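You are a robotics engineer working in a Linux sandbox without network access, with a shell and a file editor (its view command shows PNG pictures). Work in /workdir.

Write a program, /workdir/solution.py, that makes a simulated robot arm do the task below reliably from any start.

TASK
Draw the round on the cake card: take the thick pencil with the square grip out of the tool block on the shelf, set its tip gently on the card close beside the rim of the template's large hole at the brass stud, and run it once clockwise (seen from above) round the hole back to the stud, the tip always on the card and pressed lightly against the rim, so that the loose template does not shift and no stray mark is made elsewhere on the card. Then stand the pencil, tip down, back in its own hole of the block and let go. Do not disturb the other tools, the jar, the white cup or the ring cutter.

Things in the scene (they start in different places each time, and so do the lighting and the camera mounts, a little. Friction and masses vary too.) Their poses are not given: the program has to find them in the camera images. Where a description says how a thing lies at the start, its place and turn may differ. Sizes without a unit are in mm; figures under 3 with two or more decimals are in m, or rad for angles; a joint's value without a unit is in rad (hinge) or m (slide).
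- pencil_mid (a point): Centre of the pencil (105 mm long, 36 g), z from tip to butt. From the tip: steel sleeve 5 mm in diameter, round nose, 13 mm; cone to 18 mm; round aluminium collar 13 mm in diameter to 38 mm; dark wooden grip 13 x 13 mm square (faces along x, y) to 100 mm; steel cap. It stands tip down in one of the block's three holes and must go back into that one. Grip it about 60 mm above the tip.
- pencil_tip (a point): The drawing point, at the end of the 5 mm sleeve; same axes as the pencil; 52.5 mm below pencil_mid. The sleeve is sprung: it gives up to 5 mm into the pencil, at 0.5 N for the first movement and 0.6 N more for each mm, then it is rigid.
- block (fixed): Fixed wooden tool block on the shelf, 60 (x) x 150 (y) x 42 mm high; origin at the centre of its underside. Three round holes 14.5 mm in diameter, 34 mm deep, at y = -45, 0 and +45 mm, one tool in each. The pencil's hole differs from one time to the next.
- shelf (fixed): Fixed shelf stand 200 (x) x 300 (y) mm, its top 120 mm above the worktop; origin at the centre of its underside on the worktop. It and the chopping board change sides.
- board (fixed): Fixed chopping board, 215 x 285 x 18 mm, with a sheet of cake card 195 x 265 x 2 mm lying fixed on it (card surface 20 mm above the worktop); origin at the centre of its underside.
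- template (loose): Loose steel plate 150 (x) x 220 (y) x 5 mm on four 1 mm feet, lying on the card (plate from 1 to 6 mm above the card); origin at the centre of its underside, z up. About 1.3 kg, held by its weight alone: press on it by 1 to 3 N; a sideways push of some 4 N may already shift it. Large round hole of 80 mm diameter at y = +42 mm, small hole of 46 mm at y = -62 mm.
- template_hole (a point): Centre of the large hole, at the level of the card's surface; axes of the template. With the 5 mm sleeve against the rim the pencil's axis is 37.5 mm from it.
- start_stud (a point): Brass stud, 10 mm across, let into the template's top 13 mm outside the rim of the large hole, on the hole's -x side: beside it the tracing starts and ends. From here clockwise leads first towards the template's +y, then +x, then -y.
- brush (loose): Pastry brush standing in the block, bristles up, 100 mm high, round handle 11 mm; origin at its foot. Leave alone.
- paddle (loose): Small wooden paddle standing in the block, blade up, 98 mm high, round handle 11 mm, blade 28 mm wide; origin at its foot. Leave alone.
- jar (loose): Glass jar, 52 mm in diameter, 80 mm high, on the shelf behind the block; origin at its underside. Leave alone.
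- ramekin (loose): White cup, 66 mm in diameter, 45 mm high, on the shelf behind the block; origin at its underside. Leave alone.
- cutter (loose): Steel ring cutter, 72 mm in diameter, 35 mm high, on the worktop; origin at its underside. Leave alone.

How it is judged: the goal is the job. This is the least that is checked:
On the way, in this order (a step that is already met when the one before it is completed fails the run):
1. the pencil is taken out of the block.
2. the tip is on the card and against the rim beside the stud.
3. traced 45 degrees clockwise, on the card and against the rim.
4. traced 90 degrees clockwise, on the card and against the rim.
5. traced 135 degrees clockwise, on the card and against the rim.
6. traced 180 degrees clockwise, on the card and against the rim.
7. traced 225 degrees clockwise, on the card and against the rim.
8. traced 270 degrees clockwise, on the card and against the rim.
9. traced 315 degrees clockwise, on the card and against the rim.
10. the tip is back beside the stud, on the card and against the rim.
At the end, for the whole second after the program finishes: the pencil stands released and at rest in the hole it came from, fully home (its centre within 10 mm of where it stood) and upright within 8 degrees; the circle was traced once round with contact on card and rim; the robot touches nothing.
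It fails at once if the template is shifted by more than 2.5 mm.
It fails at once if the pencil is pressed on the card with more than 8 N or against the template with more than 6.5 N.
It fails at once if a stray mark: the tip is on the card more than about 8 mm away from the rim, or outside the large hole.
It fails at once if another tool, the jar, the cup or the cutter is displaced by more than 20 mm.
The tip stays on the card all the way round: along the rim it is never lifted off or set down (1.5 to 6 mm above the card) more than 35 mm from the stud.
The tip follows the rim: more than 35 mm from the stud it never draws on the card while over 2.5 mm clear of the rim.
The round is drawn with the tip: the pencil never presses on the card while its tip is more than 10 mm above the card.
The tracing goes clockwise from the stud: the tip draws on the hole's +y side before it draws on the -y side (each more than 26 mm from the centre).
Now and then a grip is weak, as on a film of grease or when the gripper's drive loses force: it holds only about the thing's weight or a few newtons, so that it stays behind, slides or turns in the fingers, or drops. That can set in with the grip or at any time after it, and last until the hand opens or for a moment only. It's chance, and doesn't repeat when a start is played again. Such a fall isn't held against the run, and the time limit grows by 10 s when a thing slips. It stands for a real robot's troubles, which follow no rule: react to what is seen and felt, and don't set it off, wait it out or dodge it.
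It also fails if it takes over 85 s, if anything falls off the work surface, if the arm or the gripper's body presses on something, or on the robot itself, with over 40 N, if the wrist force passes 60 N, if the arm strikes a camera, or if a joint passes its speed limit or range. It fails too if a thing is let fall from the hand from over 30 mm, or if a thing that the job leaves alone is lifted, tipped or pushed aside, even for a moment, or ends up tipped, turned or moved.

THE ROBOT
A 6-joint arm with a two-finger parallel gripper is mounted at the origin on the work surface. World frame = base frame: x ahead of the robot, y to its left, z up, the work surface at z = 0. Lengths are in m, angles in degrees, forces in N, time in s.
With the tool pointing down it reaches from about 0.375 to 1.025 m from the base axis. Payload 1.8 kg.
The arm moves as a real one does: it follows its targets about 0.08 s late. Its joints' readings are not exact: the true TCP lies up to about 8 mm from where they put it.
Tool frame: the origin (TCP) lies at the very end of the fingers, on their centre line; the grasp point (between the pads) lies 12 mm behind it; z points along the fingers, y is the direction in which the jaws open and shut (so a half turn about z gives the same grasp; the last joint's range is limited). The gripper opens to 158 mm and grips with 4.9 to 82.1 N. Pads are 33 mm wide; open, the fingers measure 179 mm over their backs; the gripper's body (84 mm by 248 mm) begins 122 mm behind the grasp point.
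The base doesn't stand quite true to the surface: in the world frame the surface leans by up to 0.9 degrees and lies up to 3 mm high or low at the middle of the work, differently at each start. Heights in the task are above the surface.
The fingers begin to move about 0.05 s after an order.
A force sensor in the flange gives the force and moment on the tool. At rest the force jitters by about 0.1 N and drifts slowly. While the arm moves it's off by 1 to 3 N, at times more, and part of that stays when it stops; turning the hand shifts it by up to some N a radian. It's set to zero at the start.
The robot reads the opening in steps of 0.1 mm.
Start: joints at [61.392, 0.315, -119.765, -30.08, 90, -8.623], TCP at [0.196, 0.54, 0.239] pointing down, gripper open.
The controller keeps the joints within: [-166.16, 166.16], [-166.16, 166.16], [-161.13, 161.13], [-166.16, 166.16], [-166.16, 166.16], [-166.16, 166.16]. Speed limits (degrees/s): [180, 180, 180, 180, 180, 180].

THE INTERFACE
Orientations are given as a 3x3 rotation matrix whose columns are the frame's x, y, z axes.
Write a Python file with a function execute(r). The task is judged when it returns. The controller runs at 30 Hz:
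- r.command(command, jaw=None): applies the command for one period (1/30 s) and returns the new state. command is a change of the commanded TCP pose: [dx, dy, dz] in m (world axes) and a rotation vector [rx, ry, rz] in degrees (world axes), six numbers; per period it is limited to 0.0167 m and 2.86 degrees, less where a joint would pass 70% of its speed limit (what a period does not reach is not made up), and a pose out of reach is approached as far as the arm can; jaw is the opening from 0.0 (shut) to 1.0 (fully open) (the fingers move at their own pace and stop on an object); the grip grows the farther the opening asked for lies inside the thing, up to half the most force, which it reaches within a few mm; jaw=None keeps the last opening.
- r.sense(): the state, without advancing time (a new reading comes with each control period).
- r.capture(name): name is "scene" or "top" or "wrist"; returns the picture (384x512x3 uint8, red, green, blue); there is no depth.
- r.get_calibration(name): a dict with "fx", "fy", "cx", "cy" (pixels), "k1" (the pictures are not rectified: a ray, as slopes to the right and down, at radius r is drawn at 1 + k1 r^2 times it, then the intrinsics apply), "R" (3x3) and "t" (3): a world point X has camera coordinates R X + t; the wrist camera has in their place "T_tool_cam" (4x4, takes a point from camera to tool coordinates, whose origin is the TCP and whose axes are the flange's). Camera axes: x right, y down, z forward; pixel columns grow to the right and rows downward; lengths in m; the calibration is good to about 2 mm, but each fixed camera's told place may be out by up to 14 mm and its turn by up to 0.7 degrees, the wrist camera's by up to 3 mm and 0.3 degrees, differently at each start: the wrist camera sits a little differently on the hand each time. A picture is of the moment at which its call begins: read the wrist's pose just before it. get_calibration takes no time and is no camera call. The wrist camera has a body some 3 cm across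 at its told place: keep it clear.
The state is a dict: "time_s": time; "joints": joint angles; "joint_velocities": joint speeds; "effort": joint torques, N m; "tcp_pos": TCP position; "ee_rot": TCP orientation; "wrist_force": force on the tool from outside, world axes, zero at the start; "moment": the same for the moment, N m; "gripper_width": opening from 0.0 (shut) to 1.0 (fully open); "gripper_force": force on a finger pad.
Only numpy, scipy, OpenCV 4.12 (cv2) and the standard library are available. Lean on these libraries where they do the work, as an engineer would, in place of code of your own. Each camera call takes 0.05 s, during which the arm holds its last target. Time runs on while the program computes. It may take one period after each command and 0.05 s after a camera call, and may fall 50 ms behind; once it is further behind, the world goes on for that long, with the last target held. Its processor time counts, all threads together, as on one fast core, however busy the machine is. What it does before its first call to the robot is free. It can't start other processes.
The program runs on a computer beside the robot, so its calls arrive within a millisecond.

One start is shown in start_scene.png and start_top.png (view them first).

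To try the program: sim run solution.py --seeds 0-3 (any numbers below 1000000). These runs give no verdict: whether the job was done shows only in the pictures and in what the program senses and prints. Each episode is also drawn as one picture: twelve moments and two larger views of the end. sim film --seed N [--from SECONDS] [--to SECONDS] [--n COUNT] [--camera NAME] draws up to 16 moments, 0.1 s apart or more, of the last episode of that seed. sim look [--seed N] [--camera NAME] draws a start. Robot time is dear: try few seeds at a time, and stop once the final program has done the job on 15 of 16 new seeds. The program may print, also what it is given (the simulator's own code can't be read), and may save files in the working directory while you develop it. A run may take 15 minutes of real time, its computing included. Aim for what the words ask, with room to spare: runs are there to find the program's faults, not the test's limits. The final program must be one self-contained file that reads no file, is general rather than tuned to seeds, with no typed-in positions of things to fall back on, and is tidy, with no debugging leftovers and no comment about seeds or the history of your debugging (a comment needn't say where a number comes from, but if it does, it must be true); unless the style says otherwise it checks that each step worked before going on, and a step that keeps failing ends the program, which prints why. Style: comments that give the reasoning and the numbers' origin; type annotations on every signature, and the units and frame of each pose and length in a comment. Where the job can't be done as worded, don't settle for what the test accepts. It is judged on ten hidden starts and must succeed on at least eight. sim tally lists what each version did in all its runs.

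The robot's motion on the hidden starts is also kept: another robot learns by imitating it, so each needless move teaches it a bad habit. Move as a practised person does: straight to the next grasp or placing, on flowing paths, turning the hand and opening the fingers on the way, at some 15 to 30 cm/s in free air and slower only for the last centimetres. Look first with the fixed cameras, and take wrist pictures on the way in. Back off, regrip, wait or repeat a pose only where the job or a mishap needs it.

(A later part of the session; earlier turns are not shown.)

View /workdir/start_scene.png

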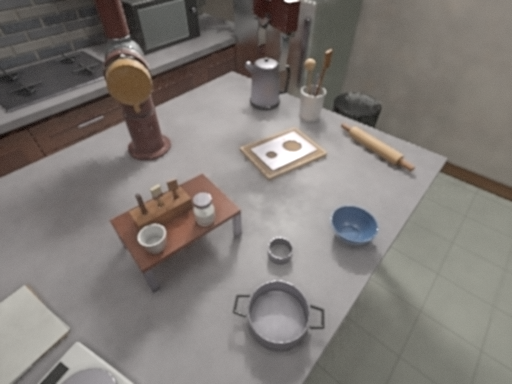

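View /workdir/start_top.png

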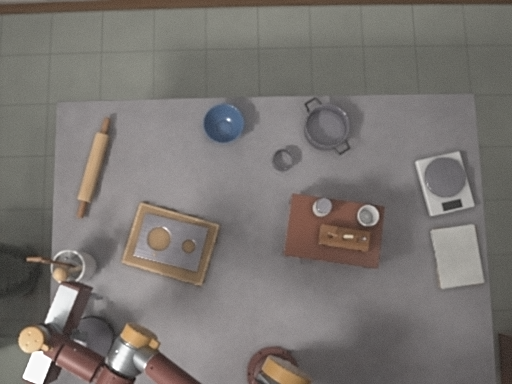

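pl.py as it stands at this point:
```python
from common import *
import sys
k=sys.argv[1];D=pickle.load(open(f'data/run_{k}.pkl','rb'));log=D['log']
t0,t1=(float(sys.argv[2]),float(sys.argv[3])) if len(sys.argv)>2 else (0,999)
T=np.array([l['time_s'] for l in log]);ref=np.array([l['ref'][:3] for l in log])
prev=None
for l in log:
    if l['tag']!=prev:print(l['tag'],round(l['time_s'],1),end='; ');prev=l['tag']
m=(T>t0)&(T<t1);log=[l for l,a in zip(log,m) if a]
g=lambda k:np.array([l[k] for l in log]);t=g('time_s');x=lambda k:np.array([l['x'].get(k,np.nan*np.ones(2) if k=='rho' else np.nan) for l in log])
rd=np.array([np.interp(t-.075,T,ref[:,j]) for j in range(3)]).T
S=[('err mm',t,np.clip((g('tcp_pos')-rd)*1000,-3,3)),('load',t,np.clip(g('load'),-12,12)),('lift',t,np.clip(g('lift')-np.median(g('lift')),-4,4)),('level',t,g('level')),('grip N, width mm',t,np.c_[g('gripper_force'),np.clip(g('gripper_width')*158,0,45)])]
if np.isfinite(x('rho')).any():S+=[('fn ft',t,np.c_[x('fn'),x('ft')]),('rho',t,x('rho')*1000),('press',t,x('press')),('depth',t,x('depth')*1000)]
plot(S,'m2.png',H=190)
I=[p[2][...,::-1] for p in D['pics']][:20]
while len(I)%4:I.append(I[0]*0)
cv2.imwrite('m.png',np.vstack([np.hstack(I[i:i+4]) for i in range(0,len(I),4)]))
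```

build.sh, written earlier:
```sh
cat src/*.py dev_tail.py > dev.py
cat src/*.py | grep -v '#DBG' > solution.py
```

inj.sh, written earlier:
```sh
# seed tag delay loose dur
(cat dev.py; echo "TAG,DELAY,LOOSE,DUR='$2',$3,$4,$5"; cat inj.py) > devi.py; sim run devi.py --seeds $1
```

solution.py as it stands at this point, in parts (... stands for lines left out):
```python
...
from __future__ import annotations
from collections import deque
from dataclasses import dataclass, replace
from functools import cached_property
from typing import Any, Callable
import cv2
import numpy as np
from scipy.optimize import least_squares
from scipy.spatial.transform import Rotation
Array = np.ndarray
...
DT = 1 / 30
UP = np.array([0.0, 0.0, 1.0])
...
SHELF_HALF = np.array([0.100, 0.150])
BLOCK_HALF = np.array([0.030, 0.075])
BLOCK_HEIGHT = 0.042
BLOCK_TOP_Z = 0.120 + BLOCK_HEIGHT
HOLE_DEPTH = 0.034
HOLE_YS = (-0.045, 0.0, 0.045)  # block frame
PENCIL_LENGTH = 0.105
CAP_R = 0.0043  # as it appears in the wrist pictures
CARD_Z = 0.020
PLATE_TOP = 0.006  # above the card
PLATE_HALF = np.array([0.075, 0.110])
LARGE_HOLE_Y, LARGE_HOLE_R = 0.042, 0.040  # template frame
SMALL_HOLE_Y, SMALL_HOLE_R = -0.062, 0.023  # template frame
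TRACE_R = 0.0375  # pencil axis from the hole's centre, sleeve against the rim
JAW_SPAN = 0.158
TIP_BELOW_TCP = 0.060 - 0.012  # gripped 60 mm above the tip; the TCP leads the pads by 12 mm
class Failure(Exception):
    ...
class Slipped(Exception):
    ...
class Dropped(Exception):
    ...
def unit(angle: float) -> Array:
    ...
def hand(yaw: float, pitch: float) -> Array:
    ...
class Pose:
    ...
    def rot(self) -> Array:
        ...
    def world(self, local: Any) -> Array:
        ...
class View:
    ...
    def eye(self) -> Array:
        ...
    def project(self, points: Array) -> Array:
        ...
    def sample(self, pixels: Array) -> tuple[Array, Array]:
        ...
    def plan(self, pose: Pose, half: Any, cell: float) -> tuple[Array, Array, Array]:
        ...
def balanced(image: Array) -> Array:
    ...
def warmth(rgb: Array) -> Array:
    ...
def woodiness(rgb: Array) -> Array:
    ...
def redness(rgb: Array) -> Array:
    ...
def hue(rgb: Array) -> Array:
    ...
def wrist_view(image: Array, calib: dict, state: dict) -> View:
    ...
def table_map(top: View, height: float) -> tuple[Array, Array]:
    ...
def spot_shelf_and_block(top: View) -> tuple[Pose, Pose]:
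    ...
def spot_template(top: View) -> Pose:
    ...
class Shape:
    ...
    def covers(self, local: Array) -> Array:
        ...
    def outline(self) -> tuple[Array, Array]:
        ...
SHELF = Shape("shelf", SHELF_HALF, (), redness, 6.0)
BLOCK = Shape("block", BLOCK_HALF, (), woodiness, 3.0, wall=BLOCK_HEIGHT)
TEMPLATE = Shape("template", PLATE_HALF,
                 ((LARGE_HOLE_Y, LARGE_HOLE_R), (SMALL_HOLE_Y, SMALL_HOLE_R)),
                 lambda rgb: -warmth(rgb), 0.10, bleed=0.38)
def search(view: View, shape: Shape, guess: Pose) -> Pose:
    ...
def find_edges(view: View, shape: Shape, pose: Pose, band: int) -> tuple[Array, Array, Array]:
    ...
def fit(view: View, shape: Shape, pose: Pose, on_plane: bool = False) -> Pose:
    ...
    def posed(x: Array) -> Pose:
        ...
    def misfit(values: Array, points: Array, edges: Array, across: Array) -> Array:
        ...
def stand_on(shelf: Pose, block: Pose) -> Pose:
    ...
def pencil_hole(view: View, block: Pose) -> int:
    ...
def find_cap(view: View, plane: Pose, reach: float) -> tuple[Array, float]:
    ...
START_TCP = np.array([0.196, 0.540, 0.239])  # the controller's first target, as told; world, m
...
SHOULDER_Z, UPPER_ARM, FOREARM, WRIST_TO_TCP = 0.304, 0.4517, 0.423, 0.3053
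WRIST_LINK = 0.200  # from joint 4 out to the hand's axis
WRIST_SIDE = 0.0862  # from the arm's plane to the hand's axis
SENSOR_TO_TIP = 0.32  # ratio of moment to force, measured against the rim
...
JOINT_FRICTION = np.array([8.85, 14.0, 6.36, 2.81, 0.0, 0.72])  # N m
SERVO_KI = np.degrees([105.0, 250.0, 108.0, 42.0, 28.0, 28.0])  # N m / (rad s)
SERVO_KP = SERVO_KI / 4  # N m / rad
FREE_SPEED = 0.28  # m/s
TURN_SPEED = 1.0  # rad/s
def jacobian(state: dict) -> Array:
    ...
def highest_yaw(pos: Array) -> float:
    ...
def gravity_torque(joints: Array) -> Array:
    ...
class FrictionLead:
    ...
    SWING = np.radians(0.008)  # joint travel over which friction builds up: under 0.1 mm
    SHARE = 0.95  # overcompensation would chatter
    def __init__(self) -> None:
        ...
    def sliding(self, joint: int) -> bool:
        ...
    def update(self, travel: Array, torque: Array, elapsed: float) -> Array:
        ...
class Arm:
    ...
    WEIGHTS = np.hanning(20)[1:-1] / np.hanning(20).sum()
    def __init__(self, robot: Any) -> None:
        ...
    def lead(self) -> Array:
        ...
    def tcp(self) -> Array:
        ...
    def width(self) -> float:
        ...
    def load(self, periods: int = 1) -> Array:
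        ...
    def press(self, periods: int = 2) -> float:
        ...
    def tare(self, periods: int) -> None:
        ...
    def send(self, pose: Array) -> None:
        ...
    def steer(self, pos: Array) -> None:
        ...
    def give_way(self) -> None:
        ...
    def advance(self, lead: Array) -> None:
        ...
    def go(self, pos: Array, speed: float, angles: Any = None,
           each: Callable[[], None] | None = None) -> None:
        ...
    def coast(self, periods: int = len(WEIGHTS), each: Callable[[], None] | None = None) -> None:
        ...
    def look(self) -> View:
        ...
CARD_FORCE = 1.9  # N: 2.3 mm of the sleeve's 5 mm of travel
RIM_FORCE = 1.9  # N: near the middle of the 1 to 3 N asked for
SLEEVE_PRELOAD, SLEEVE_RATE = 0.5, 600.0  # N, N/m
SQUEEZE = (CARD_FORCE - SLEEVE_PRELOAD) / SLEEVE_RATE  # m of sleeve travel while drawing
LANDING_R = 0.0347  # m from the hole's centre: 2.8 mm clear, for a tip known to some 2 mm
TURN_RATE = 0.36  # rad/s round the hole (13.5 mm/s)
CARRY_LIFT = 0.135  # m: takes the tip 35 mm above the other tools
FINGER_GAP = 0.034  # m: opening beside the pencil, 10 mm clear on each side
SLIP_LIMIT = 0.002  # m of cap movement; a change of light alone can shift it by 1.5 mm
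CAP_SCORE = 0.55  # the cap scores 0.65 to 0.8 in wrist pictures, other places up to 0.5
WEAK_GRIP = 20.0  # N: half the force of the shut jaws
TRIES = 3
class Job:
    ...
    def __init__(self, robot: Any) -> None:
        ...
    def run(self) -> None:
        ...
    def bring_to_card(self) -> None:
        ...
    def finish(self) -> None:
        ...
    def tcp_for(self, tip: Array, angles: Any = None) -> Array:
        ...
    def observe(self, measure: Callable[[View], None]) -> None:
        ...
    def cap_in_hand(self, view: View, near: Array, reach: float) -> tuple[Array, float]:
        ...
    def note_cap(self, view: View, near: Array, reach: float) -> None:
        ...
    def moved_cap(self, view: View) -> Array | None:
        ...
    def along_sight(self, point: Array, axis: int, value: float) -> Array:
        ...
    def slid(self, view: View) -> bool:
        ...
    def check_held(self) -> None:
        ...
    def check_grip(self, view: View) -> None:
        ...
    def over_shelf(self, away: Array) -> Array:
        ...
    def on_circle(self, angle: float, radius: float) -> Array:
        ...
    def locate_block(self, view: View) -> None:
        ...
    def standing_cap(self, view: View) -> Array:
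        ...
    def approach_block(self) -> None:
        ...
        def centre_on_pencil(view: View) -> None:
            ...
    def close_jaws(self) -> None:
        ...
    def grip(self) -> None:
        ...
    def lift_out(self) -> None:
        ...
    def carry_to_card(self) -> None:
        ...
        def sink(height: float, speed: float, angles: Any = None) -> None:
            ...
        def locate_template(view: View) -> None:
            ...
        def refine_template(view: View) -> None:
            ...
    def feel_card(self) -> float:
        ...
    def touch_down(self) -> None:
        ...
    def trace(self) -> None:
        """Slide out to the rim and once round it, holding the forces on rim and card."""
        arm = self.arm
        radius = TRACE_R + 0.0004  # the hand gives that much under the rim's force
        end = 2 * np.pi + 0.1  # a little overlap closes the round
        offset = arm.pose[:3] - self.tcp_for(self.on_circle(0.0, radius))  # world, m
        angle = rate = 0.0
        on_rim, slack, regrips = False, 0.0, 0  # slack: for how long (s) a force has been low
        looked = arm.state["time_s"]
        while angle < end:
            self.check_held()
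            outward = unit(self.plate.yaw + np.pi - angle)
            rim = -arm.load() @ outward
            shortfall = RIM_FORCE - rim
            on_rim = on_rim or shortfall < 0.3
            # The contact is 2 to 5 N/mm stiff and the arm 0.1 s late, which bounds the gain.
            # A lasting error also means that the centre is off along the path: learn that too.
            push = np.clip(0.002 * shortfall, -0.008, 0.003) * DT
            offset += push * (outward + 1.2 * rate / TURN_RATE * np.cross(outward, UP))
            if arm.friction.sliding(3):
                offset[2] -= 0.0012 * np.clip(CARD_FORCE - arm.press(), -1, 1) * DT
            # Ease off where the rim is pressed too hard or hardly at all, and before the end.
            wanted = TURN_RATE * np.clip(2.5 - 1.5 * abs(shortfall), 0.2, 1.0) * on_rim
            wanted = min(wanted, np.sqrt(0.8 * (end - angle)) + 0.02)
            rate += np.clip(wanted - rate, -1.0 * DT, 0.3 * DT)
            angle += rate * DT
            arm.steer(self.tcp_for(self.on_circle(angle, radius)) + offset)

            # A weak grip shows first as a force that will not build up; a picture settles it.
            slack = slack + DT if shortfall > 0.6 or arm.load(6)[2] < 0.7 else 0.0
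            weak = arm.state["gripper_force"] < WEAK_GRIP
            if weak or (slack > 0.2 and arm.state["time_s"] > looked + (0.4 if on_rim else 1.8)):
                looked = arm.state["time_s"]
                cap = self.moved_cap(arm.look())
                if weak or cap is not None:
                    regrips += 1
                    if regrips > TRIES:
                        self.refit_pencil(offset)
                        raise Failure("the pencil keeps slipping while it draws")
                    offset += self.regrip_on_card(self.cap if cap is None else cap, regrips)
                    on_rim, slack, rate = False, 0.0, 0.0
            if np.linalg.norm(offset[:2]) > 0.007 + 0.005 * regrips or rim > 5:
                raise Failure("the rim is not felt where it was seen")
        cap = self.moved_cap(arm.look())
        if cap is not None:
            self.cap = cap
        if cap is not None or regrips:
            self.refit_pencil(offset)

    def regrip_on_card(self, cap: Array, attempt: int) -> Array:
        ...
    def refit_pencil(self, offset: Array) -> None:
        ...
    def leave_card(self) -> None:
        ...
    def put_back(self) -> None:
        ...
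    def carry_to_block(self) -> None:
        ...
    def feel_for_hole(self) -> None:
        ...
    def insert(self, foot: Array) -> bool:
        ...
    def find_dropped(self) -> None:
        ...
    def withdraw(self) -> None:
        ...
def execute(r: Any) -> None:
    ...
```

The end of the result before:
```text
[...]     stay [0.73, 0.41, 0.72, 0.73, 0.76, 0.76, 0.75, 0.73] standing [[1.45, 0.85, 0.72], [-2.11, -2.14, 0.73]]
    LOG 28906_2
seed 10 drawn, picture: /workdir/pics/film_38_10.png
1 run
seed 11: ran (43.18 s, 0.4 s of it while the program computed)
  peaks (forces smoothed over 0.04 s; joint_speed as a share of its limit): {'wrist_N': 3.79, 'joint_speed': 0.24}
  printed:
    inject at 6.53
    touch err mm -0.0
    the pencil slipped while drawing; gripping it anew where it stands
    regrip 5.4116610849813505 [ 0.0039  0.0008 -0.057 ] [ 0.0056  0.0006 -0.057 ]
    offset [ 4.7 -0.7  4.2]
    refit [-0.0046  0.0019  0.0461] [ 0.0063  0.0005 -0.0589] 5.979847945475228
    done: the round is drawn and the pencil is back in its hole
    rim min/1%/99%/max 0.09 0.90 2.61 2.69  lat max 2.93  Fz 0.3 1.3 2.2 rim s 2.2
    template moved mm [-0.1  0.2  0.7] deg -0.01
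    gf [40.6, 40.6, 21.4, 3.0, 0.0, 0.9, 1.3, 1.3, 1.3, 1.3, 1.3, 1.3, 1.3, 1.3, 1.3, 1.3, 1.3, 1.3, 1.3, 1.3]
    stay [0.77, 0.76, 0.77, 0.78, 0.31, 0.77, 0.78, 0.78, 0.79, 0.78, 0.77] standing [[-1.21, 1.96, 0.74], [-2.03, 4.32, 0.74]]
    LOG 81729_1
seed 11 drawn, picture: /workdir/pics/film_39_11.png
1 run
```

```bash
cd /workdir; (cat dev.py; cat <<'E'
_lo=Job.lift_out
def _lo2(s):
    _lo(s); s.tip=s.tip+0.006*hand(*s.arm.lead[3:]).T@unit(s.plate.yaw)
Job.lift_out=_lo2
_fi=Job.finish
def _fi2(s):
    s.foot=s.foot+0.008*hand(s.block.yaw,0)[:,0]; _fi(s)
Job.finish=_fi2
_sc=Job.withdraw
def _sc2(s):
    s.foot=s.foot-0.008*hand(s.block.yaw,0)[:,0]; _sc(s)
Job.withdraw=_sc2
E
) > devj.py; sim run devj.py --seeds 6; python3 pl.py 9732_1 8 99; sh inj.sh 6 lift 0.62 0.016 0.25
```

View /workdir/m2.png

```text
seed 6: ran (43.95 s, 0.43 s of it while the program computed)
  peaks (forces smoothed over 0.04 s; joint_speed as a share of its limit): {'wrist_N': 9.95, 'joint_speed': 0.2}
  printed:
    touch err mm 5.7
    the tip came down on the template; setting it further in
    touch err mm -0.7
    offset [-0.6  2.7  1.6]
    done: the round is drawn and the pencil is back in its hole
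    rim min/1%/99%/max 0.54 0.94 2.77 3.33  lat max 3.49  Fz 0.7 1.8 2.7 rim s 0.5
    template moved mm [0.1 0.1 0.2] deg -0.02
    stay [0.74, 0.77, 0.76, 0.79, 0.76, 0.76] standing [[0.29, 0.48, 0.7], [-2.94, -2.54, 0.7]]
    LOG 9732_1
seed 6 drawn, picture: /workdir/pics/film_40_6.png
1 run
approach 0.5; grip 3.9; lift 5.3; carry 6.5; down 9.9; rim 13.8; trace 14.3; back 33.2; insert 37.2; withdraw 41.5; seed 6: ran (50.4 s, 0.42 s of it while the program computed)
  peaks (forces smoothed over 0.04 s; joint_speed as a share of its limit): {'wrist_N': 3.31, 'joint_speed': 0.2}
  printed:
    inject at 5.96
    slid [0.     0.     0.0451] 8.8917
    the pencil is slipping; standing it in its hole for a new grip
    touch err mm 0.2
    offset [0.5 1.1 2. ]
    done: the round is drawn and the pencil is back in its hole
    rim min/1%/99%/max 0.61 0.81 2.58 2.70  lat max 2.81  Fz 0.6 1.4 2.3 rim s 1.0
    template moved mm [0.2 0.2 0.3] deg 0.01
    gf [40.7, 0.0, 0.0, 0.0, 0.0, 0.0, 0.0, 0.0, 0.0, 41.1, 41.0, 41.0, 41.0, 41.0, 41.0, 41.0]
    stay [0.75, 0.32, 0.6, 0.79, 0.8, 0.8, 0.8, 0.79, 0.79, 0.8, 0.78] standing [[0.04, 0.5, 0.72], [-0.35, 5.54, 0.69]]
    LOG 9732_2
seed 6 drawn, picture: /workdir/pics/film_41_6.png
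1 run
```

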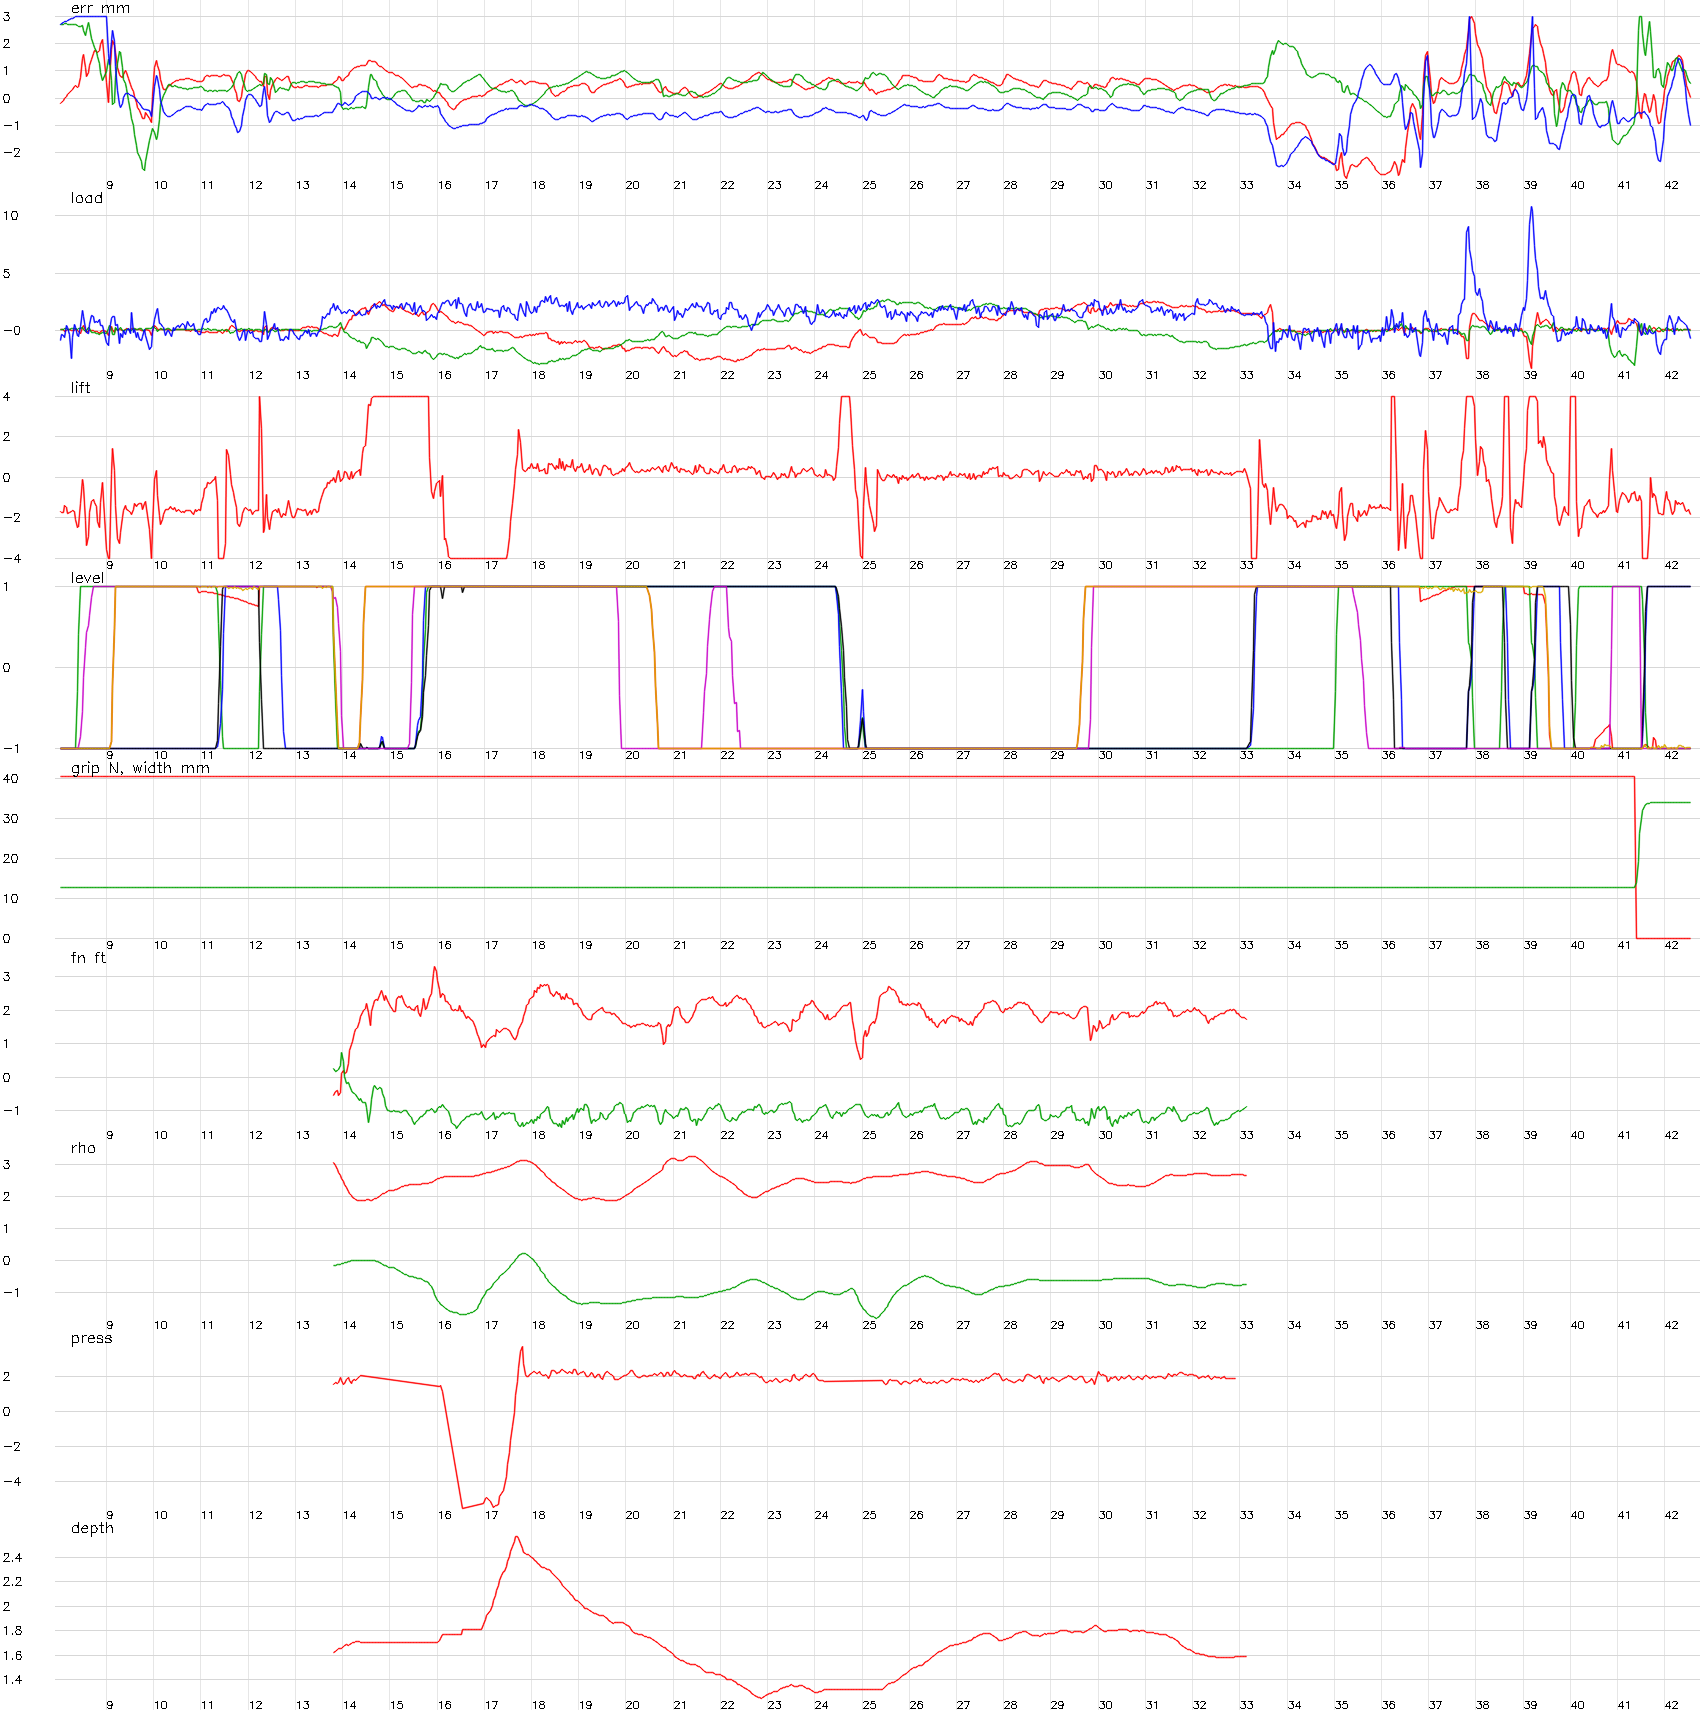

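```bash
cd /workdir; python3 - <<'E'
s=open('src/40_task.py').read()
def rep(a,b):
    global s
    assert s.count(a)==1,(a,s.count(a));s=s.replace(a,b)
rep('''            if arm.friction.sliding(3):
                offset[2] -= 0.0012 * np.clip(CARD_FORCE - arm.press(), -1, 1) * DT
''','''            # A reading that the spring cannot give (0 to 3.5 N) means that joint 4 is stuck.
            if arm.friction.sliding(3) and -0.4 < arm.press() < 3.9:
                offset[2] -= 0.0012 * np.clip(CARD_FORCE - arm.press(), -1, 1) * DT
''')
rep('''            angle += rate * DT
''','''            angle += rate * DT
            if on_rim:
                felt.append((angle, rim, arm.load()[2]))
''')
rep('''        looked = arm.state["time_s"]
        while''','''        looked = arm.state["time_s"]
        felt = []  # angle (rad), force on the rim and on the card (N)
        while''')
rep('''        cap = self.moved_cap(arm.look())
        if cap is not None:
            self.cap = cap
        if cap is not None or regrips:
            self.refit_pencil(offset)
''','''        view = arm.look()
        cap = self.moved_cap(view)
        if cap is not None:
            self.cap = cap
        if cap is not None or regrips:
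            self.refit_pencil(offset)
        self.check_round(view, np.array(felt))

    def check_round(self, view: View, felt: Array) -> None:
        """Judge the round by rows of (angle, rim force, card force) and a last picture."""
        sectors = np.minimum(felt[:, 0] // (np.pi / 8), 15)  # averaged, to quieten the noise
        rim, card = np.array([felt[sectors == k, 1:].mean(0) for k in range(16)]).T
        shift = np.linalg.norm((fit(view, TEMPLATE, self.plate).pos - self.plate.pos)[:2])
        print(f"round drawn: per 16th of it, rim {rim.min():.1f} to {rim.max():.1f} N and card "
              f"{card.min():.1f} to {card.max():.1f} N; rim at any moment "
              f"{felt[:, 1].min():.1f} to {felt[:, 1].max():.1f} N; "
              f"template moved {shift * 1000:.1f} mm")
        if shift > 0.0025:
            raise Failure("the template has shifted")
        if min(rim.min(), card.min()) < 0.3:
            raise Failure("contact was lost on part of the round")
''')
open('src/40_task.py','w').write(s)
E
sh build.sh; sh inj.sh 6 lift 0.62 0.016 0.45; cat solution.py; awk 'length>100' solution.py
```

```text
seed 6: ran (44.57 s, 0.43 s of it while the program computed)
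  peaks (forces smoothed over 0.04 s; joint_speed as a share of its limit): {'wrist_N': 3.11, 'joint_speed': 0.2}
  printed:
    inject at 5.96
    the pencil dropped out of the fingers
    touch err mm -0.5
    offset [0.7 0.8 1.8]
    round drawn: per 16th of it, rim 1.6 to 2.1 N and card 1.0 to 2.1 N; rim at any moment 0.6 to 2.7 N; template moved 0.3 mm
    done: the round is drawn and the pencil is back in its hole
    rim min/1%/99%/max 0.56 1.06 2.49 2.74  lat max 2.86  Fz 0.7 1.6 2.5 rim s 1.2
    template moved mm [ 0.1  0.2 -0. ] deg -0.02
    gf [40.7, 0.0, 0.0, 0.0, 0.0, 0.0, 0.0, 0.0, 0.0, 0.0, 0.0, 0.0, 0.0, 0.0, 0.0, 0.0, 0.0, 0.0, 0.0, 0.0]
    stay [0.75, 0.79, 0.81, 0.81, 0.81, 0.81, 0.78] standing [[0.04, 0.5, 0.71], [-0.43, 4.29, 0.73], [-3.41, 4.76, 0.72]]
    LOG 9732_3
seed 6 drawn, picture: /workdir/pics/film_42_6.png
1 run
"""Take the pencil from its block, trace the template's large hole with it, and put it back.

Units are m, rad, s and N unless a comment says otherwise. "World" is the base frame as the
joint readings give it; "tool" is the TCP frame (z along the fingers, y across the jaws).
"""
from __future__ import annotations

from collections import deque
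from dataclasses import dataclass, replace
from functools import cached_property
from typing import Any, Callable

import cv2
import numpy as np
from scipy.optimize import least_squares
from scipy.spatial.transform import Rotation

Array = np.ndarray
cv2.setNumThreads(1)  # all threads count towards the computing time

DT = 1 / 30
UP = np.array([0.0, 0.0, 1.0])

# Sizes in m, from the task description unless noted. Heights named _Z are above the worktop.
SHELF_HALF = np.array([0.100, 0.150])
BLOCK_HALF = np.array([0.030, 0.075])
BLOCK_HEIGHT = 0.042
BLOCK_TOP_Z = 0.120 + BLOCK_HEIGHT
HOLE_DEPTH = 0.034
HOLE_YS = (-0.045, 0.0, 0.045)  # block frame
PENCIL_LENGTH = 0.105
CAP_R = 0.0043  # as it appears in the wrist pictures
CARD_Z = 0.020
PLATE_TOP = 0.006  # above the card
PLATE_HALF = np.array([0.075, 0.110])
LARGE_HOLE_Y, LARGE_HOLE_R = 0.042, 0.040  # template frame
SMALL_HOLE_Y, SMALL_HOLE_R = -0.062, 0.023  # template frame
TRACE_R = 0.0375  # pencil axis from the hole's centre, sleeve against the rim
JAW_SPAN = 0.158
TIP_BELOW_TCP = 0.060 - 0.012  # gripped 60 mm above the tip; the TCP leads the pads by 12 mm


class Failure(Exception):
    """A step that cannot be completed; the message says why."""


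class Slipped(Exception):
    """The pencil has moved in the fingers."""


class Dropped(Exception):
    """The pencil has left the fingers."""


def unit(angle: float) -> Array:
    """Horizontal unit vector at an angle (rad) from the x axis."""
    return np.array([np.cos(angle), np.sin(angle), 0.0])


def hand(yaw: float, pitch: float) -> Array:
    """Tool orientation in the world: jaws along the heading `yaw`, fingers `pitch` from down."""
    down = np.column_stack([np.cross(unit(yaw), -UP), unit(yaw), -UP])
    return Rotation.from_rotvec(pitch * unit(yaw)).as_matrix() @ down


# ------------------------------------------------------------------------------------ vision

@dataclass(frozen=True)
class Pose:
    """Pose of a flat top face: centre in the world (m), heading and lean about its x, y (rad)."""
    pos: Array
    yaw: float
    lean: tuple[float, float] = (0.0, 0.0)

    @cached_property
    def rot(self) -> Array:
        return Rotation.from_euler("xyz", [*self.lean, self.yaw]).as_matrix()

    def world(self, local: Any) -> Array:
        """World position of points given in this frame, m."""
        return np.asarray(local) @ self.rot.T + self.pos


@dataclass(frozen=True)
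class View:
    """A picture with its camera: world point X has camera coordinates rot X + shift (m)."""
    image: Array  # float RGB
    calib: dict
    rot: Array
    shift: Array
    hidden: Array | None = None  # 1 where the hand covers the picture

    @property
    def eye(self) -> Array:
        """Camera position in the world, m."""
        return -self.rot.T @ self.shift

    def project(self, points: Array) -> Array:
        """Pixels (column, row) of world points."""
        cam = points @ self.rot.T + self.shift
        slope = cam[..., :2] / cam[..., 2:]
        slope = slope * (1 + self.calib["k1"] * (slope ** 2).sum(-1, keepdims=True))
        return slope * [self.calib["fx"], self.calib["fy"]] + [self.calib["cx"], self.calib["cy"]]

    def sample(self, pixels: Array) -> tuple[Array, Array]:
        """Colours at a 2-D grid of pixels, and whether each one shows the scene."""
        pixels = pixels.astype(np.float32)
        colours = cv2.remap(self.image, pixels, None, cv2.INTER_LINEAR)
        hidden = np.zeros(self.image.shape[:2], np.uint8) if self.hidden is None else self.hidden
        return colours, cv2.remap(hidden, pixels, None, cv2.INTER_NEAREST, borderValue=1) == 0

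    def plan(self, pose: Pose, half: Any, cell: float) -> tuple[Array, Array, Array]:
        """Metric map of the plane of `pose`: colours, visibility, each cell's local place (m)."""
        nx, ny = np.round(np.asarray(half) / cell).astype(int)
        x, y = np.meshgrid(np.arange(-nx, nx + 1) * cell, np.arange(-ny, ny + 1) * cell)
        local = np.dstack([x, y, np.zeros_like(x)])
        return *self.sample(self.project(pose.world(local))), local


def balanced(image: Array) -> Array:
    """Float picture with the light's tint removed; its near-grey pixels are the reference."""
    image = image.astype(np.float32)
    pixels = image[::8, ::8].reshape(-1, 3)
    tint = np.median(pixels[np.ptp(pixels, axis=1) < 0.2 * pixels.max(axis=1)], axis=0)
    return cv2.transform(image, np.diag(tint.mean() / tint))


def warmth(rgb: Array) -> Array:
    """Near 0 on steel and worktop, 0.3 to 0.5 on wood, card and shelf, in light or shade."""
    return (rgb[..., 0] - rgb[..., 2]) / (rgb[..., 0] + 10)


def woodiness(rgb: Array) -> Array:
    """Some 15 grey levels on the block; 0 both on grey and on the shelf's red (hue 0.27)."""
    return rgb[..., 1] - rgb[..., 2] - 0.27 * (rgb[..., 0] - rgb[..., 2])


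def redness(rgb: Array) -> Array:
    """Some 35 grey levels on the shelf; 0 both on grey and on wood."""
    return rgb[..., 0] - rgb[..., 1] - 1.2 * (rgb[..., 1] - rgb[..., 2])


def hue(rgb: Array) -> Array:
    """0 for red to 1 for yellow: about 0.25 on the shelf, 0.45 on the block, 0.55 on the card."""
    return (rgb[..., 1] - rgb[..., 2]) / np.maximum(rgb[..., 0] - rgb[..., 2], 8)


def wrist_view(image: Array, calib: dict, state: dict) -> View:
    """Wrist picture placed in the world by the arm's state, with the hand masked out."""
    tool = np.eye(4)
    tool[:3, :3], tool[:3, 3] = state["ee_rot"], state["tcp_pos"]
    to_cam = np.linalg.inv(tool @ calib["T_tool_cam"])
    view = View(balanced(image), calib, to_cam[:3, :3], to_cam[:3, 3])
    # Outlines in the tool frame (m), sized from wrist pictures with some 3 mm to spare.
    gap = state["gripper_width"] * JAW_SPAN / 2
    inner = gap - 0.004 if gap > 0.012 else 0.0  # nearly shut: the pencil fills the gap
    sections = ((0.002, 0.018, 0.013), (-0.050, 0.018, 0.018), (-0.125, 0.018, 0.019))
    parts = [[(x, side * y, z) for z, width, back in sections for x in (-width, width)
              for y in (inner, gap + back)] for side in (-1, 1)]
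    parts.append([(x, y, -0.128) for x in (0.008, -0.03) for y in np.linspace(-0.1, 0.1, 5)])
    if inner == 0.0:
        parts.append([(x, y, z) for x in (-0.012, 0.012) for y in (-0.012, 0.012)
                      for z in (0.0, TIP_BELOW_TCP)])
    hidden = np.zeros(image.shape[:2], np.uint8)
    for part in parts:
        pixels = view.project(np.array(part) @ tool[:3, :3].T + tool[:3, 3])
        cv2.fillConvexPoly(hidden, cv2.convexHull(pixels.astype(np.int32)), 1)
    return replace(view, hidden=hidden)


def table_map(top: View, height: float) -> tuple[Array, Array]:
    """2 mm map of the arm's reach at a height: colours and each cell's world position (m)."""
    plane = Pose(np.array([0.58, 0.0, height]), 0.0)
    colours, _, local = top.plan(plane, (0.36, 0.58), 0.002)
    return cv2.GaussianBlur(colours, (0, 0), 1.0), local + plane.pos


def spot_shelf_and_block(top: View) -> tuple[Pose, Pose]:
    """Rough poses of the red shelf's top and of the top of the yellower block on it."""
    colours, places = table_map(top, BLOCK_TOP_Z)
    warm, hues = warmth(colours) > 0.25, hue(colours)
    patches, _ = cv2.findContours(np.uint8(warm & (hues < 0.38)), cv2.RETR_EXTERNAL,
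                                  cv2.CHAIN_APPROX_SIMPLE)
    if not patches:
        raise Failure("the top camera shows no shelf")
    outline = cv2.convexHull(max(patches, key=cv2.contourArea))
    (col, row), (length_x, length_y), degrees = cv2.minAreaRect(outline)
    ray = places[round(row), round(col)] - top.eye  # the shelf lies below the map's plane
    shelf_pose = Pose(top.eye + ray * (1 - BLOCK_HEIGHT / ray[2]),
                      np.radians(degrees - 90 * (length_x > length_y)))
    shelf = warm & (cv2.fillConvexPoly(np.zeros(warm.shape, np.uint8), outline, 1) > 0)
    wood = np.float32(np.clip((hues - np.median(hues[shelf])) / 0.15, 0, 1) * shelf)
    x, y, w, h = cv2.boundingRect(outline)
    wood, places = wood[y:y + h, x:x + w], places[y:y + h, x:x + w]
    found = []
    for degrees in range(-90, 90, 3):
        corners = cv2.boxPoints(((42, 42), tuple(BLOCK_HALF * 1000), degrees))  # in 2 mm cells
        kernel = cv2.fillConvexPoly(np.zeros((85, 85), np.float32), np.int32(corners * 16), 1,
                                    shift=4)
        cover = cv2.filter2D(wood, -1, kernel / kernel.sum(), borderType=cv2.BORDER_CONSTANT)
        _, score, _, (col, row) = cv2.minMaxLoc(cover)
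        found.append((score, Pose(places[row, col], np.radians(degrees))))
    score, pose = max(found, key=lambda item: item[0])
    if score < 0.3:
        raise Failure("the top camera shows no block on the shelf")
    return shelf_pose, pose


def spot_template(top: View) -> Pose:
    """Rough pose of the template's top, from the two discs of card seen through its holes."""
    colours, places = table_map(top, CARD_Z + PLATE_TOP)
    card = np.uint8((warmth(colours) > 0.17) & (hue(colours) > 0.4))
    _, _, stats, centres = cv2.connectedComponentsWithStats(card)
    discs = [(np.sqrt(area / np.pi) * 0.002, places[round(row), round(col)])
             for area, (col, row) in zip(stats[1:, cv2.CC_STAT_AREA], centres[1:]) if area > 60]
    pitch = LARGE_HOLE_Y - SMALL_HOLE_Y
    pairs = [(abs(ra - LARGE_HOLE_R) + abs(rb - SMALL_HOLE_R)
              + abs(np.linalg.norm(a - b) - pitch), a, b) for ra, a in discs for rb, b in discs]
    misfit, large, small = min(pairs, key=lambda pair: pair[0], default=(np.inf, None, None))
    if misfit > 0.03:
        raise Failure("the top camera shows no template")
    y_axis = (large - small) / np.linalg.norm(large - small)
    return Pose(large - LARGE_HOLE_Y * y_axis, np.arctan2(-y_axis[0], y_axis[1]))


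@dataclass(frozen=True)
class Shape:
    """A slab to be fitted to a wrist picture; lengths in m, in the frame of its top face."""
    name: str
    half: Array
    holes: tuple[tuple[float, float], ...]  # (y, radius) of each through hole
    feature: Callable[[Array], Array]  # colour measure that is higher on the slab than beside it
    contrast: float  # least step of that measure which counts as the slab's edge
    wall: float = 0.0  # height of side walls that share the top's colour
    bleed: float = 0.0  # pixels by which its colour spreads over its edges in wrist pictures

    def covers(self, local: Array) -> Array:
        inside = (np.abs(local[..., :2]) <= self.half).all(-1)
        for y, radius in self.holes:
            inside &= np.hypot(local[..., 0], local[..., 1] - y) > radius
        return inside

    @cached_property
    def outline(self) -> tuple[Array, Array]:
        """Points on the top face's edges (corners left out), with their outward normals."""
        points, normals = [], []
        for axis in (0, 1):
            along = np.arange(-self.half[1 - axis] + 0.006, self.half[1 - axis] - 0.005, 0.004)
            for normal in (np.eye(3)[axis], -np.eye(3)[axis]):
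                points += [normal * self.half[axis] + np.eye(3)[1 - axis] * s for s in along]
                normals += [normal] * len(along)
        for y, radius in self.holes:
            for angle in np.arange(0, 2 * np.pi, 0.003 / radius):
                points.append(np.array([0, y, 0]) + radius * unit(angle))
                normals.append(-unit(angle))
        return np.array(points), np.array(normals)


SHELF = Shape("shelf", SHELF_HALF, (), redness, 6.0)
BLOCK = Shape("block", BLOCK_HALF, (), woodiness, 3.0, wall=BLOCK_HEIGHT)
TEMPLATE = Shape("template", PLATE_HALF,
                 ((LARGE_HOLE_Y, LARGE_HOLE_R), (SMALL_HOLE_Y, SMALL_HOLE_R)),
                 lambda rgb: -warmth(rgb), 0.10, bleed=0.38)


def search(view: View, shape: Shape, guess: Pose) -> Pose:
    """Slide the shape over the picture by up to 50 mm, more than the top camera can be out."""
    cell, reach, border = 0.002, 25, 6  # the last two in cells
    colours, seen, local = view.plan(guess, shape.half + (reach + border) * cell, cell)
    feature = shape.feature(colours)
    feature = np.float32((feature - feature[seen].mean()) * seen)
    model = np.float32(shape.covers(local[reach:-reach, reach:-reach]))
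    score = cv2.matchTemplate(feature, model - cv2.blur(model, (11, 11)), cv2.TM_CCORR)
    col, row = cv2.minMaxLoc(score)[3]
    return replace(guess, pos=guess.world([(col - reach) * cell, (row - reach) * cell, 0]))


def find_edges(view: View, shape: Shape, pose: Pose, band: int) -> tuple[Array, Array, Array]:
    """Colour edges within `band` pixels of the posed outline.

    Returns the outline's points (shape frame, m), and their edges' pixels and outward directions.
    """
    points, normals = shape.outline
    pixels = view.project(pose.world(points))
    along = view.project(pose.world(points + 1e-3 * np.cross(UP, normals))) - pixels
    across = along[:, ::-1] * [-1, 1] / np.linalg.norm(along, axis=1, keepdims=True)
    # Where a side wall shows, the colour fades out over it and marks no definite edge.
    wall = ((view.project(pose.world(points - shape.wall * UP)) - pixels) * across).sum(1)
    steps = np.arange(-band - 1.5, band + 1.6, 0.5)
    colours, seen = view.sample(pixels[:, None] + steps[:, None] * across[:, None])
    profile = cv2.blur(shape.feature(colours), (3, 1))
    drop = profile[:, :-6] - profile[:, 6:]  # over 3 pixels, the width of a colour edge
    peak = drop[:, 1:-1].argmax(1) + 1
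    before, at, after = (drop[np.arange(len(peak)), peak + k] for k in (-1, 0, 1))
    good = seen.all(1) & (wall < 1) & (at > shape.contrast) & (at >= before) & (at >= after)
    if good.sum() < 0.25 * len(points):
        raise Failure(f"the wrist camera shows too little of the {shape.name}")
< truncated lines 314-753 >
...rm.go(above - 0.04 * UP, 0.09)
        self.observe(self.locate_block)
        arm.opening = FINGER_GAP
        arm.go(self.foot + 0.13 * UP, 0.12, (self.block.yaw, 0.0))
        arm.go(self.foot + 0.10 * UP, 0.10)

        def centre_on_pencil(view: View) -> None:
            # The block and the cap place the pencil about equally well: take their mean.
            self.foot[:2] = (self.foot[:2] + self.standing_cap(view)[:2]) / 2

        self.observe(centre_on_pencil)
        arm.go(self.foot + 0.065 * UP, 0.10)

    def close_jaws(self) -> None:
        """Close gently over the last millimetres, letting the pencil centre the hand."""
        arm = self.arm
        for millimetres in (26, 21, 18, 16, 15, 14, 13, 12, 11, 0):
            arm.opening = millimetres / 1000
            arm.coast(1, arm.give_way)
        arm.coast(6, arm.give_way)

    def grip(self) -> None:
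        arm = self.arm
        arm.go(self.foot + TIP_BELOW_TCP * UP, 0.05, (self.block.yaw, 0.0))
        arm.coast(14)
        arm.tare(4)
        self.close_jaws()
        if not 0.011 < arm.width < 0.0145:
            raise Failure(f"the jaws closed to {arm.width * 1000:.1f} mm, not on the pencil")
        self.tip, self.lean = hand(*arm.pose[3:]).T @ (self.foot - arm.pose[:3]), 0.0
        self.observe(lambda view: self.note_cap(view, self.tip - PENCIL_LENGTH * UP, 0.008))
        # The pads have drawn the pencil towards their middle, which the cap shows.
        self.tip[1] = (self.tip[1] + self.cap[1]) / 2

    def lift_out(self) -> None:
        arm = self.arm
        start = arm.lead[2]
        arm.go(arm.lead[:3] + 0.035 * UP, 0.06, each=arm.give_way)
        # The hole has now centred the collar: this is the line to come back on.
        self.foot = np.r_[arm.lead[:2], start] + hand(*arm.lead[3:]) @ self.tip
        self.check_grip(arm.look())  # the hand trails the lead, so the tip is still in the hole
        arm.go(self.tcp_for(self.foot + CARRY_LIFT * UP), 0.2, each=self.check_held)

    # -------------------------------------------------------------------------------- drawing

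    def carry_to_card(self) -> None:
        arm = self.arm

        def sink(height: float, speed: float, angles: Any = None) -> None:
            tip = self.on_circle(0.0, LANDING_R) + height * UP
            arm.go(self.tcp_for(tip, angles), speed, angles, self.check_held)

        def locate_template(view: View) -> None:
            self.check_grip(view)
            self.plate = fit(view, TEMPLATE, search(view, TEMPLATE, self.plate))

        def refine_template(view: View) -> None:
            self.check_grip(view)
            self.plate = fit(view, TEMPLATE, self.plate)

        arm.go(self.tcp_for(self.over_shelf(self.plate.pos)), FREE_SPEED, each=self.check_held)
        limit = min(highest_yaw(self.on_circle(angle, TRACE_R)) for angle in np.arange(0, 6.3, 0.5))
        sink(0.13, FREE_SPEED, (min(arm.lead[3], limit), 0.0))
        sink(0.09, 0.10)
        self.observe(locate_template)
        sink(0.04, 0.12)
        sink(0.02, 0.05)
        self.observe(refine_template)

    def feel_card(self) -> float:
        """Lower the tip until the sleeve's spring is felt; returns how much early that was, m."""
        arm = self.arm
        goal = self.tcp_for(self.on_circle(0.0, LANDING_R))
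        speed, armed = 0.05, False
        while not armed or (arm.press() < CARD_FORCE - 0.35 and arm.load(3)[2] < 4):
            self.check_held()
            height = arm.pose[2] - goal[2]
            if height < -0.008:  # beyond any doubt about the height: the pencil is sliding up
                self.leave_card()
                raise Slipped("the card does not push back on the pencil")
            if armed:  # slow down as the spring takes up the load
                speed = float(np.clip(0.006 * (CARD_FORCE + 0.2 - arm.press()), 0.002, 0.011))
            else:
                speed = min(speed, max(3.5 * (height - 0.008), 0.011))
                if height < 0.007:  # steady by now, and still clear of card and plate
                    arm.tare(8)
                    armed = True
            arm.steer(arm.pose[:3] + np.r_[0.15 * (goal - arm.pose[:3])[:2], -speed * DT])
        squeeze = np.clip((arm.press() - SLEEVE_PRELOAD) / SLEEVE_RATE, 0.0, 0.004)
        return float(arm.tcp[2] + squeeze - goal[2])

    def touch_down(self) -> None:
        """Set the tip on the card beside the stud, which also gives its true depth in the hand."""
        arm = self.arm
        early = self.feel_card()
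        if early > 0.6 * PLATE_TOP:
            print("the tip came down on the template; setting it further in")
            self.tip = self.tip - 0.004 * hand(*arm.pose[3:]).T @ unit(self.plate.yaw)
            arm.go(arm.pose[:3] + 0.012 * UP, 0.04)
            arm.coast()
            early = self.feel_card()
        # An error in depth had displaced cap and tip along the camera's line of sight.
        error = self.along_sight(self.cap, 2, self.cap[2] + early) - self.cap
        self.foot = self.foot + hand(self.block.yaw, 0.0) @ error
        self.tip, self.cap = self.tip + error, self.cap + error

    def trace(self) -> None:
        """Slide out to the rim and once round it, holding the forces on rim and card."""
        arm = self.arm
        radius = TRACE_R + 0.0004  # the hand gives that much under the rim's force
        end = 2 * np.pi + 0.1  # a little overlap closes the round
        offset = arm.pose[:3] - self.tcp_for(self.on_circle(0.0, radius))  # world, m
        angle = rate = 0.0
        on_rim, slack, regrips = False, 0.0, 0  # slack: for how long (s) a force has been low
        looked = arm.state["time_s"]
        felt = []  # angle (rad), force on the rim and on the card (N)
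        while angle < end:
            self.check_held()
            outward = unit(self.plate.yaw + np.pi - angle)
            rim = -arm.load() @ outward
            shortfall = RIM_FORCE - rim
            on_rim = on_rim or shortfall < 0.3
            # The contact is 2 to 5 N/mm stiff and the arm 0.1 s late, which bounds the gain.
            # A lasting error also means that the centre is off along the path: learn that too.
            push = np.clip(0.002 * shortfall, -0.008, 0.003) * DT
            offset += push * (outward + 1.2 * rate / TURN_RATE * np.cross(outward, UP))
            # A reading that the spring cannot give (0 to 3.5 N) means that joint 4 is stuck.
            if arm.friction.sliding(3) and -0.4 < arm.press() < 3.9:
                offset[2] -= 0.0012 * np.clip(CARD_FORCE - arm.press(), -1, 1) * DT
            # Ease off where the rim is pressed too hard or hardly at all, and before the end.
            wanted = TURN_RATE * np.clip(2.5 - 1.5 * abs(shortfall), 0.2, 1.0) * on_rim
            wanted = min(wanted, np.sqrt(0.8 * (end - angle)) + 0.02)
            rate += np.clip(wanted - rate, -1.0 * DT, 0.3 * DT)
            angle += rate * DT
            if on_rim:
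                felt.append((angle, rim, arm.load()[2]))
            arm.steer(self.tcp_for(self.on_circle(angle, radius)) + offset)

            # A weak grip shows first as a force that will not build up; a picture settles it.
            slack = slack + DT if shortfall > 0.6 or arm.load(6)[2] < 0.7 else 0.0
            weak = arm.state["gripper_force"] < WEAK_GRIP
            if weak or (slack > 0.2 and arm.state["time_s"] > looked + (0.4 if on_rim else 1.8)):
                looked = arm.state["time_s"]
                cap = self.moved_cap(arm.look())
                if weak or cap is not None:
                    regrips += 1
                    if regrips > TRIES:
                        self.refit_pencil(offset)
                        raise Failure("the pencil keeps slipping while it draws")
                    offset += self.regrip_on_card(self.cap if cap is None else cap, regrips)
                    on_rim, slack, rate = False, 0.0, 0.0
            if np.linalg.norm(offset[:2]) > 0.007 + 0.005 * regrips or rim > 5:
                raise Failure("the rim is not felt where it was seen")
        view = arm.look()
        cap = self.moved_cap(view)
        if cap is not None:
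            self.cap = cap
        if cap is not None or regrips:
            self.refit_pencil(offset)
        self.check_round(view, np.array(felt))

    def check_round(self, view: View, felt: Array) -> None:
        """Judge the round by rows of (angle, rim force, card force) and a last picture."""
        sectors = np.minimum(felt[:, 0] // (np.pi / 8), 15)  # averaged, to quieten the noise
        rim, card = np.array([felt[sectors == k, 1:].mean(0) for k in range(16)]).T
        shift = np.linalg.norm((fit(view, TEMPLATE, self.plate).pos - self.plate.pos)[:2])
        print(f"round drawn: per 16th of it, rim {rim.min():.1f} to {rim.max():.1f} N and card "
              f"{card.min():.1f} to {card.max():.1f} N; rim at any moment "
              f"{felt[:, 1].min():.1f} to {felt[:, 1].max():.1f} N; "
              f"template moved {shift * 1000:.1f} mm")
        if shift > 0.0025:
            raise Failure("the template has shifted")
        if min(rim.min(), card.min()) < 0.3:
            raise Failure("contact was lost on part of the round")

    def regrip_on_card(self, cap: Array, attempt: int) -> Array:
        """Grip anew without lifting the tip, given where the cap now appears (tool frame, m).

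        Upright, and with spring and rim unloaded, the pencil stands on its tip for the tenth of
        a second that the jaws are open. Returns how far the hand has moved (world, m).
        """
        print("the pencil slipped while drawing; gripping it anew where it stands")
        arm = self.arm
        start, yaw, force = arm.pose[:3], arm.pose[3], arm.load(6)
        self.lean += (cap[0] - self.cap[0]) / 0.045  # it pivots at the pads, 45 mm below the cap
        tip = start + hand(yaw, 0.0) @ self.tip
        tip[2] += np.clip((force[2] - SLEEVE_PRELOAD) / SLEEVE_RATE, 0.0, 0.002)
        tip[:2] += force[:2] / 4000  # the contact is up to some 4 N/mm stiff
        arm.go(self.tcp_for(tip, (yaw, self.lean)), 0.02, (yaw, self.lean))
        arm.coast()
        arm.opening = arm.width + 0.004 * attempt  # wider and longer if it has not helped
        arm.coast(2 + attempt)
        arm.opening = 0.0
        arm.coast(7)
        self.check_held()
        arm.go(self.tcp_for(tip - SQUEEZE * UP, (yaw, 0.0)), 0.02, (yaw, 0.0))
        arm.coast()
        self.observe(lambda view: self.note_cap(view, cap, 0.016))
        self.lean += (self.cap[0] - cap[0]) / PENCIL_LENGTH  # loose, it pivots at its tip
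        return arm.pose[:3] - start

    def refit_pencil(self, offset: Array) -> None:
        """Place a slipped pencil in the hand, from the offset (world, m) learnt on the rim."""
        self.tip = self.tip - hand(*self.arm.pose[3:]).T @ (offset + SQUEEZE * UP)
        self.cap = self.along_sight(self.cap, 2, self.tip[2] - PENCIL_LENGTH)
        self.lean = float(np.arcsin((self.cap[0] - self.tip[0]) / PENCIL_LENGTH))

    # --------------------------------------------------------------------- putting it back

    def leave_card(self) -> None:
        """Rise from the card, drawing in from the rim so as not to scrape it."""
        inward = (self.plate.world([0, LARGE_HOLE_Y, 0]) - self.arm.lead[:3]) * [1, 1, 0]
        self.arm.go(self.arm.lead[:3] + 0.008 * UP + 0.05 * inward, 0.04)

    def put_back(self) -> None:
        """Stand the pencil in its hole, from wherever it is held, and open the fingers."""
        try:
            self.carry_to_block()
            self.feel_for_hole()
        except Dropped:
            self.find_dropped()
        else:
            self.arm.opening = FINGER_GAP
            self.arm.coast(5)

    def carry_to_block(self) -> None:
        arm = self.arm
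        angles = (self.block.yaw, self.lean)
        tip = arm.lead[:3] + hand(*arm.lead[3:]) @ self.tip
        if np.linalg.norm((tip - self.foot)[:2]) < 0.02:  # it has not left its hole
            return
        tip[2] = max(tip[2], self.plate.pos[2] + 0.11)
        arm.go(self.tcp_for(tip), 0.2, each=self.check_held)
        arm.go(self.tcp_for(self.over_shelf(tip), angles), FREE_SPEED, angles, self.check_held)
        for height, speed in ((CARRY_LIFT, FREE_SPEED), (0.085, 0.15), (0.06, 0.08)):
            arm.go(self.tcp_for(self.foot + height * UP), speed, each=self.check_held)
        self.slid(arm.look())
        arm.go(self.tcp_for(self.foot + 0.035 * UP), 0.06, each=self.check_held)
        arm.tare(6)

    def feel_for_hole(self) -> None:
        """Insert the pencil; the cone forgives 4.7 mm, and beyond that try further aside."""
        arm = self.arm
        # The pads fix the tip across the jaws, so a slip can only have moved it along them.
        for aside in (0.0, 0.005, -0.005, 0.010, -0.010):
            foot = self.foot + aside * hand(self.block.yaw, 0.0)[:, 0]
            if aside:
                arm.go(arm.lead[:3] + 0.010 * UP, 0.05)
                arm.go(self.tcp_for(foot + 0.044 * UP), 0.03)
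            if self.insert(foot):
                return
        raise Failure("the pencil does not go into its hole")

    def insert(self, foot: Array) -> bool:
        """Lower the tip to `foot` (world, m); False if it is stopped short on the block."""
        arm = self.arm
        floor = self.tcp_for(foot)
        arm.go(np.r_[floor[:2], min(arm.lead[2], floor[2] + 0.035)], 0.04)
        while arm.pose[2] > floor[2] + 0.0003:
            self.check_held()
            arm.advance(arm.lead - min(0.04 * DT, arm.lead[2] - floor[2]) * np.eye(5)[2])
            arm.give_way()
            if arm.load(2)[2] > 5:  # more than the sleeve's spring can bear, 3.5 N
                arm.steer(np.r_[arm.pose[:2], arm.tcp[2] + 0.001])
                break
        return bool(arm.pose[2] < floor[2] + 0.012)  # from there the hole guides it home

    def find_dropped(self) -> None:
        """After a drop, go on only if the pencil has fallen into its own hole."""
        arm = self.arm
        print("the pencil dropped out of the fingers")
        arm.opening = FINGER_GAP
        arm.go(arm.pose[:3], FREE_SPEED)
        if np.linalg.norm((arm.pose[:3] - self.foot)[:2]) > 0.02:
            arm.coast()
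            raise Failure("the pencil lies outside its hole, and this program cannot stand it up")
        arm.go(self.foot + 0.125 * UP, 0.12, (self.block.yaw, 0.0))  # 20 mm above the cap
        arm.coast()
        self.observe(self.standing_cap)

    def withdraw(self) -> None:
        """Rise clear of the tools and make sure that the pencil has stayed in its hole."""
        self.arm.go(np.r_[self.arm.lead[:2], self.foot[2] + 0.125], 0.18)
        self.arm.coast()
        self.observe(self.standing_cap)


def execute(r: Any) -> None:
    try:
        Job(r).run()
    except Failure as reason:
        print(f"stopped: {reason}")
    else:
        print("done: the round is drawn and the pencil is back in its hole")
```

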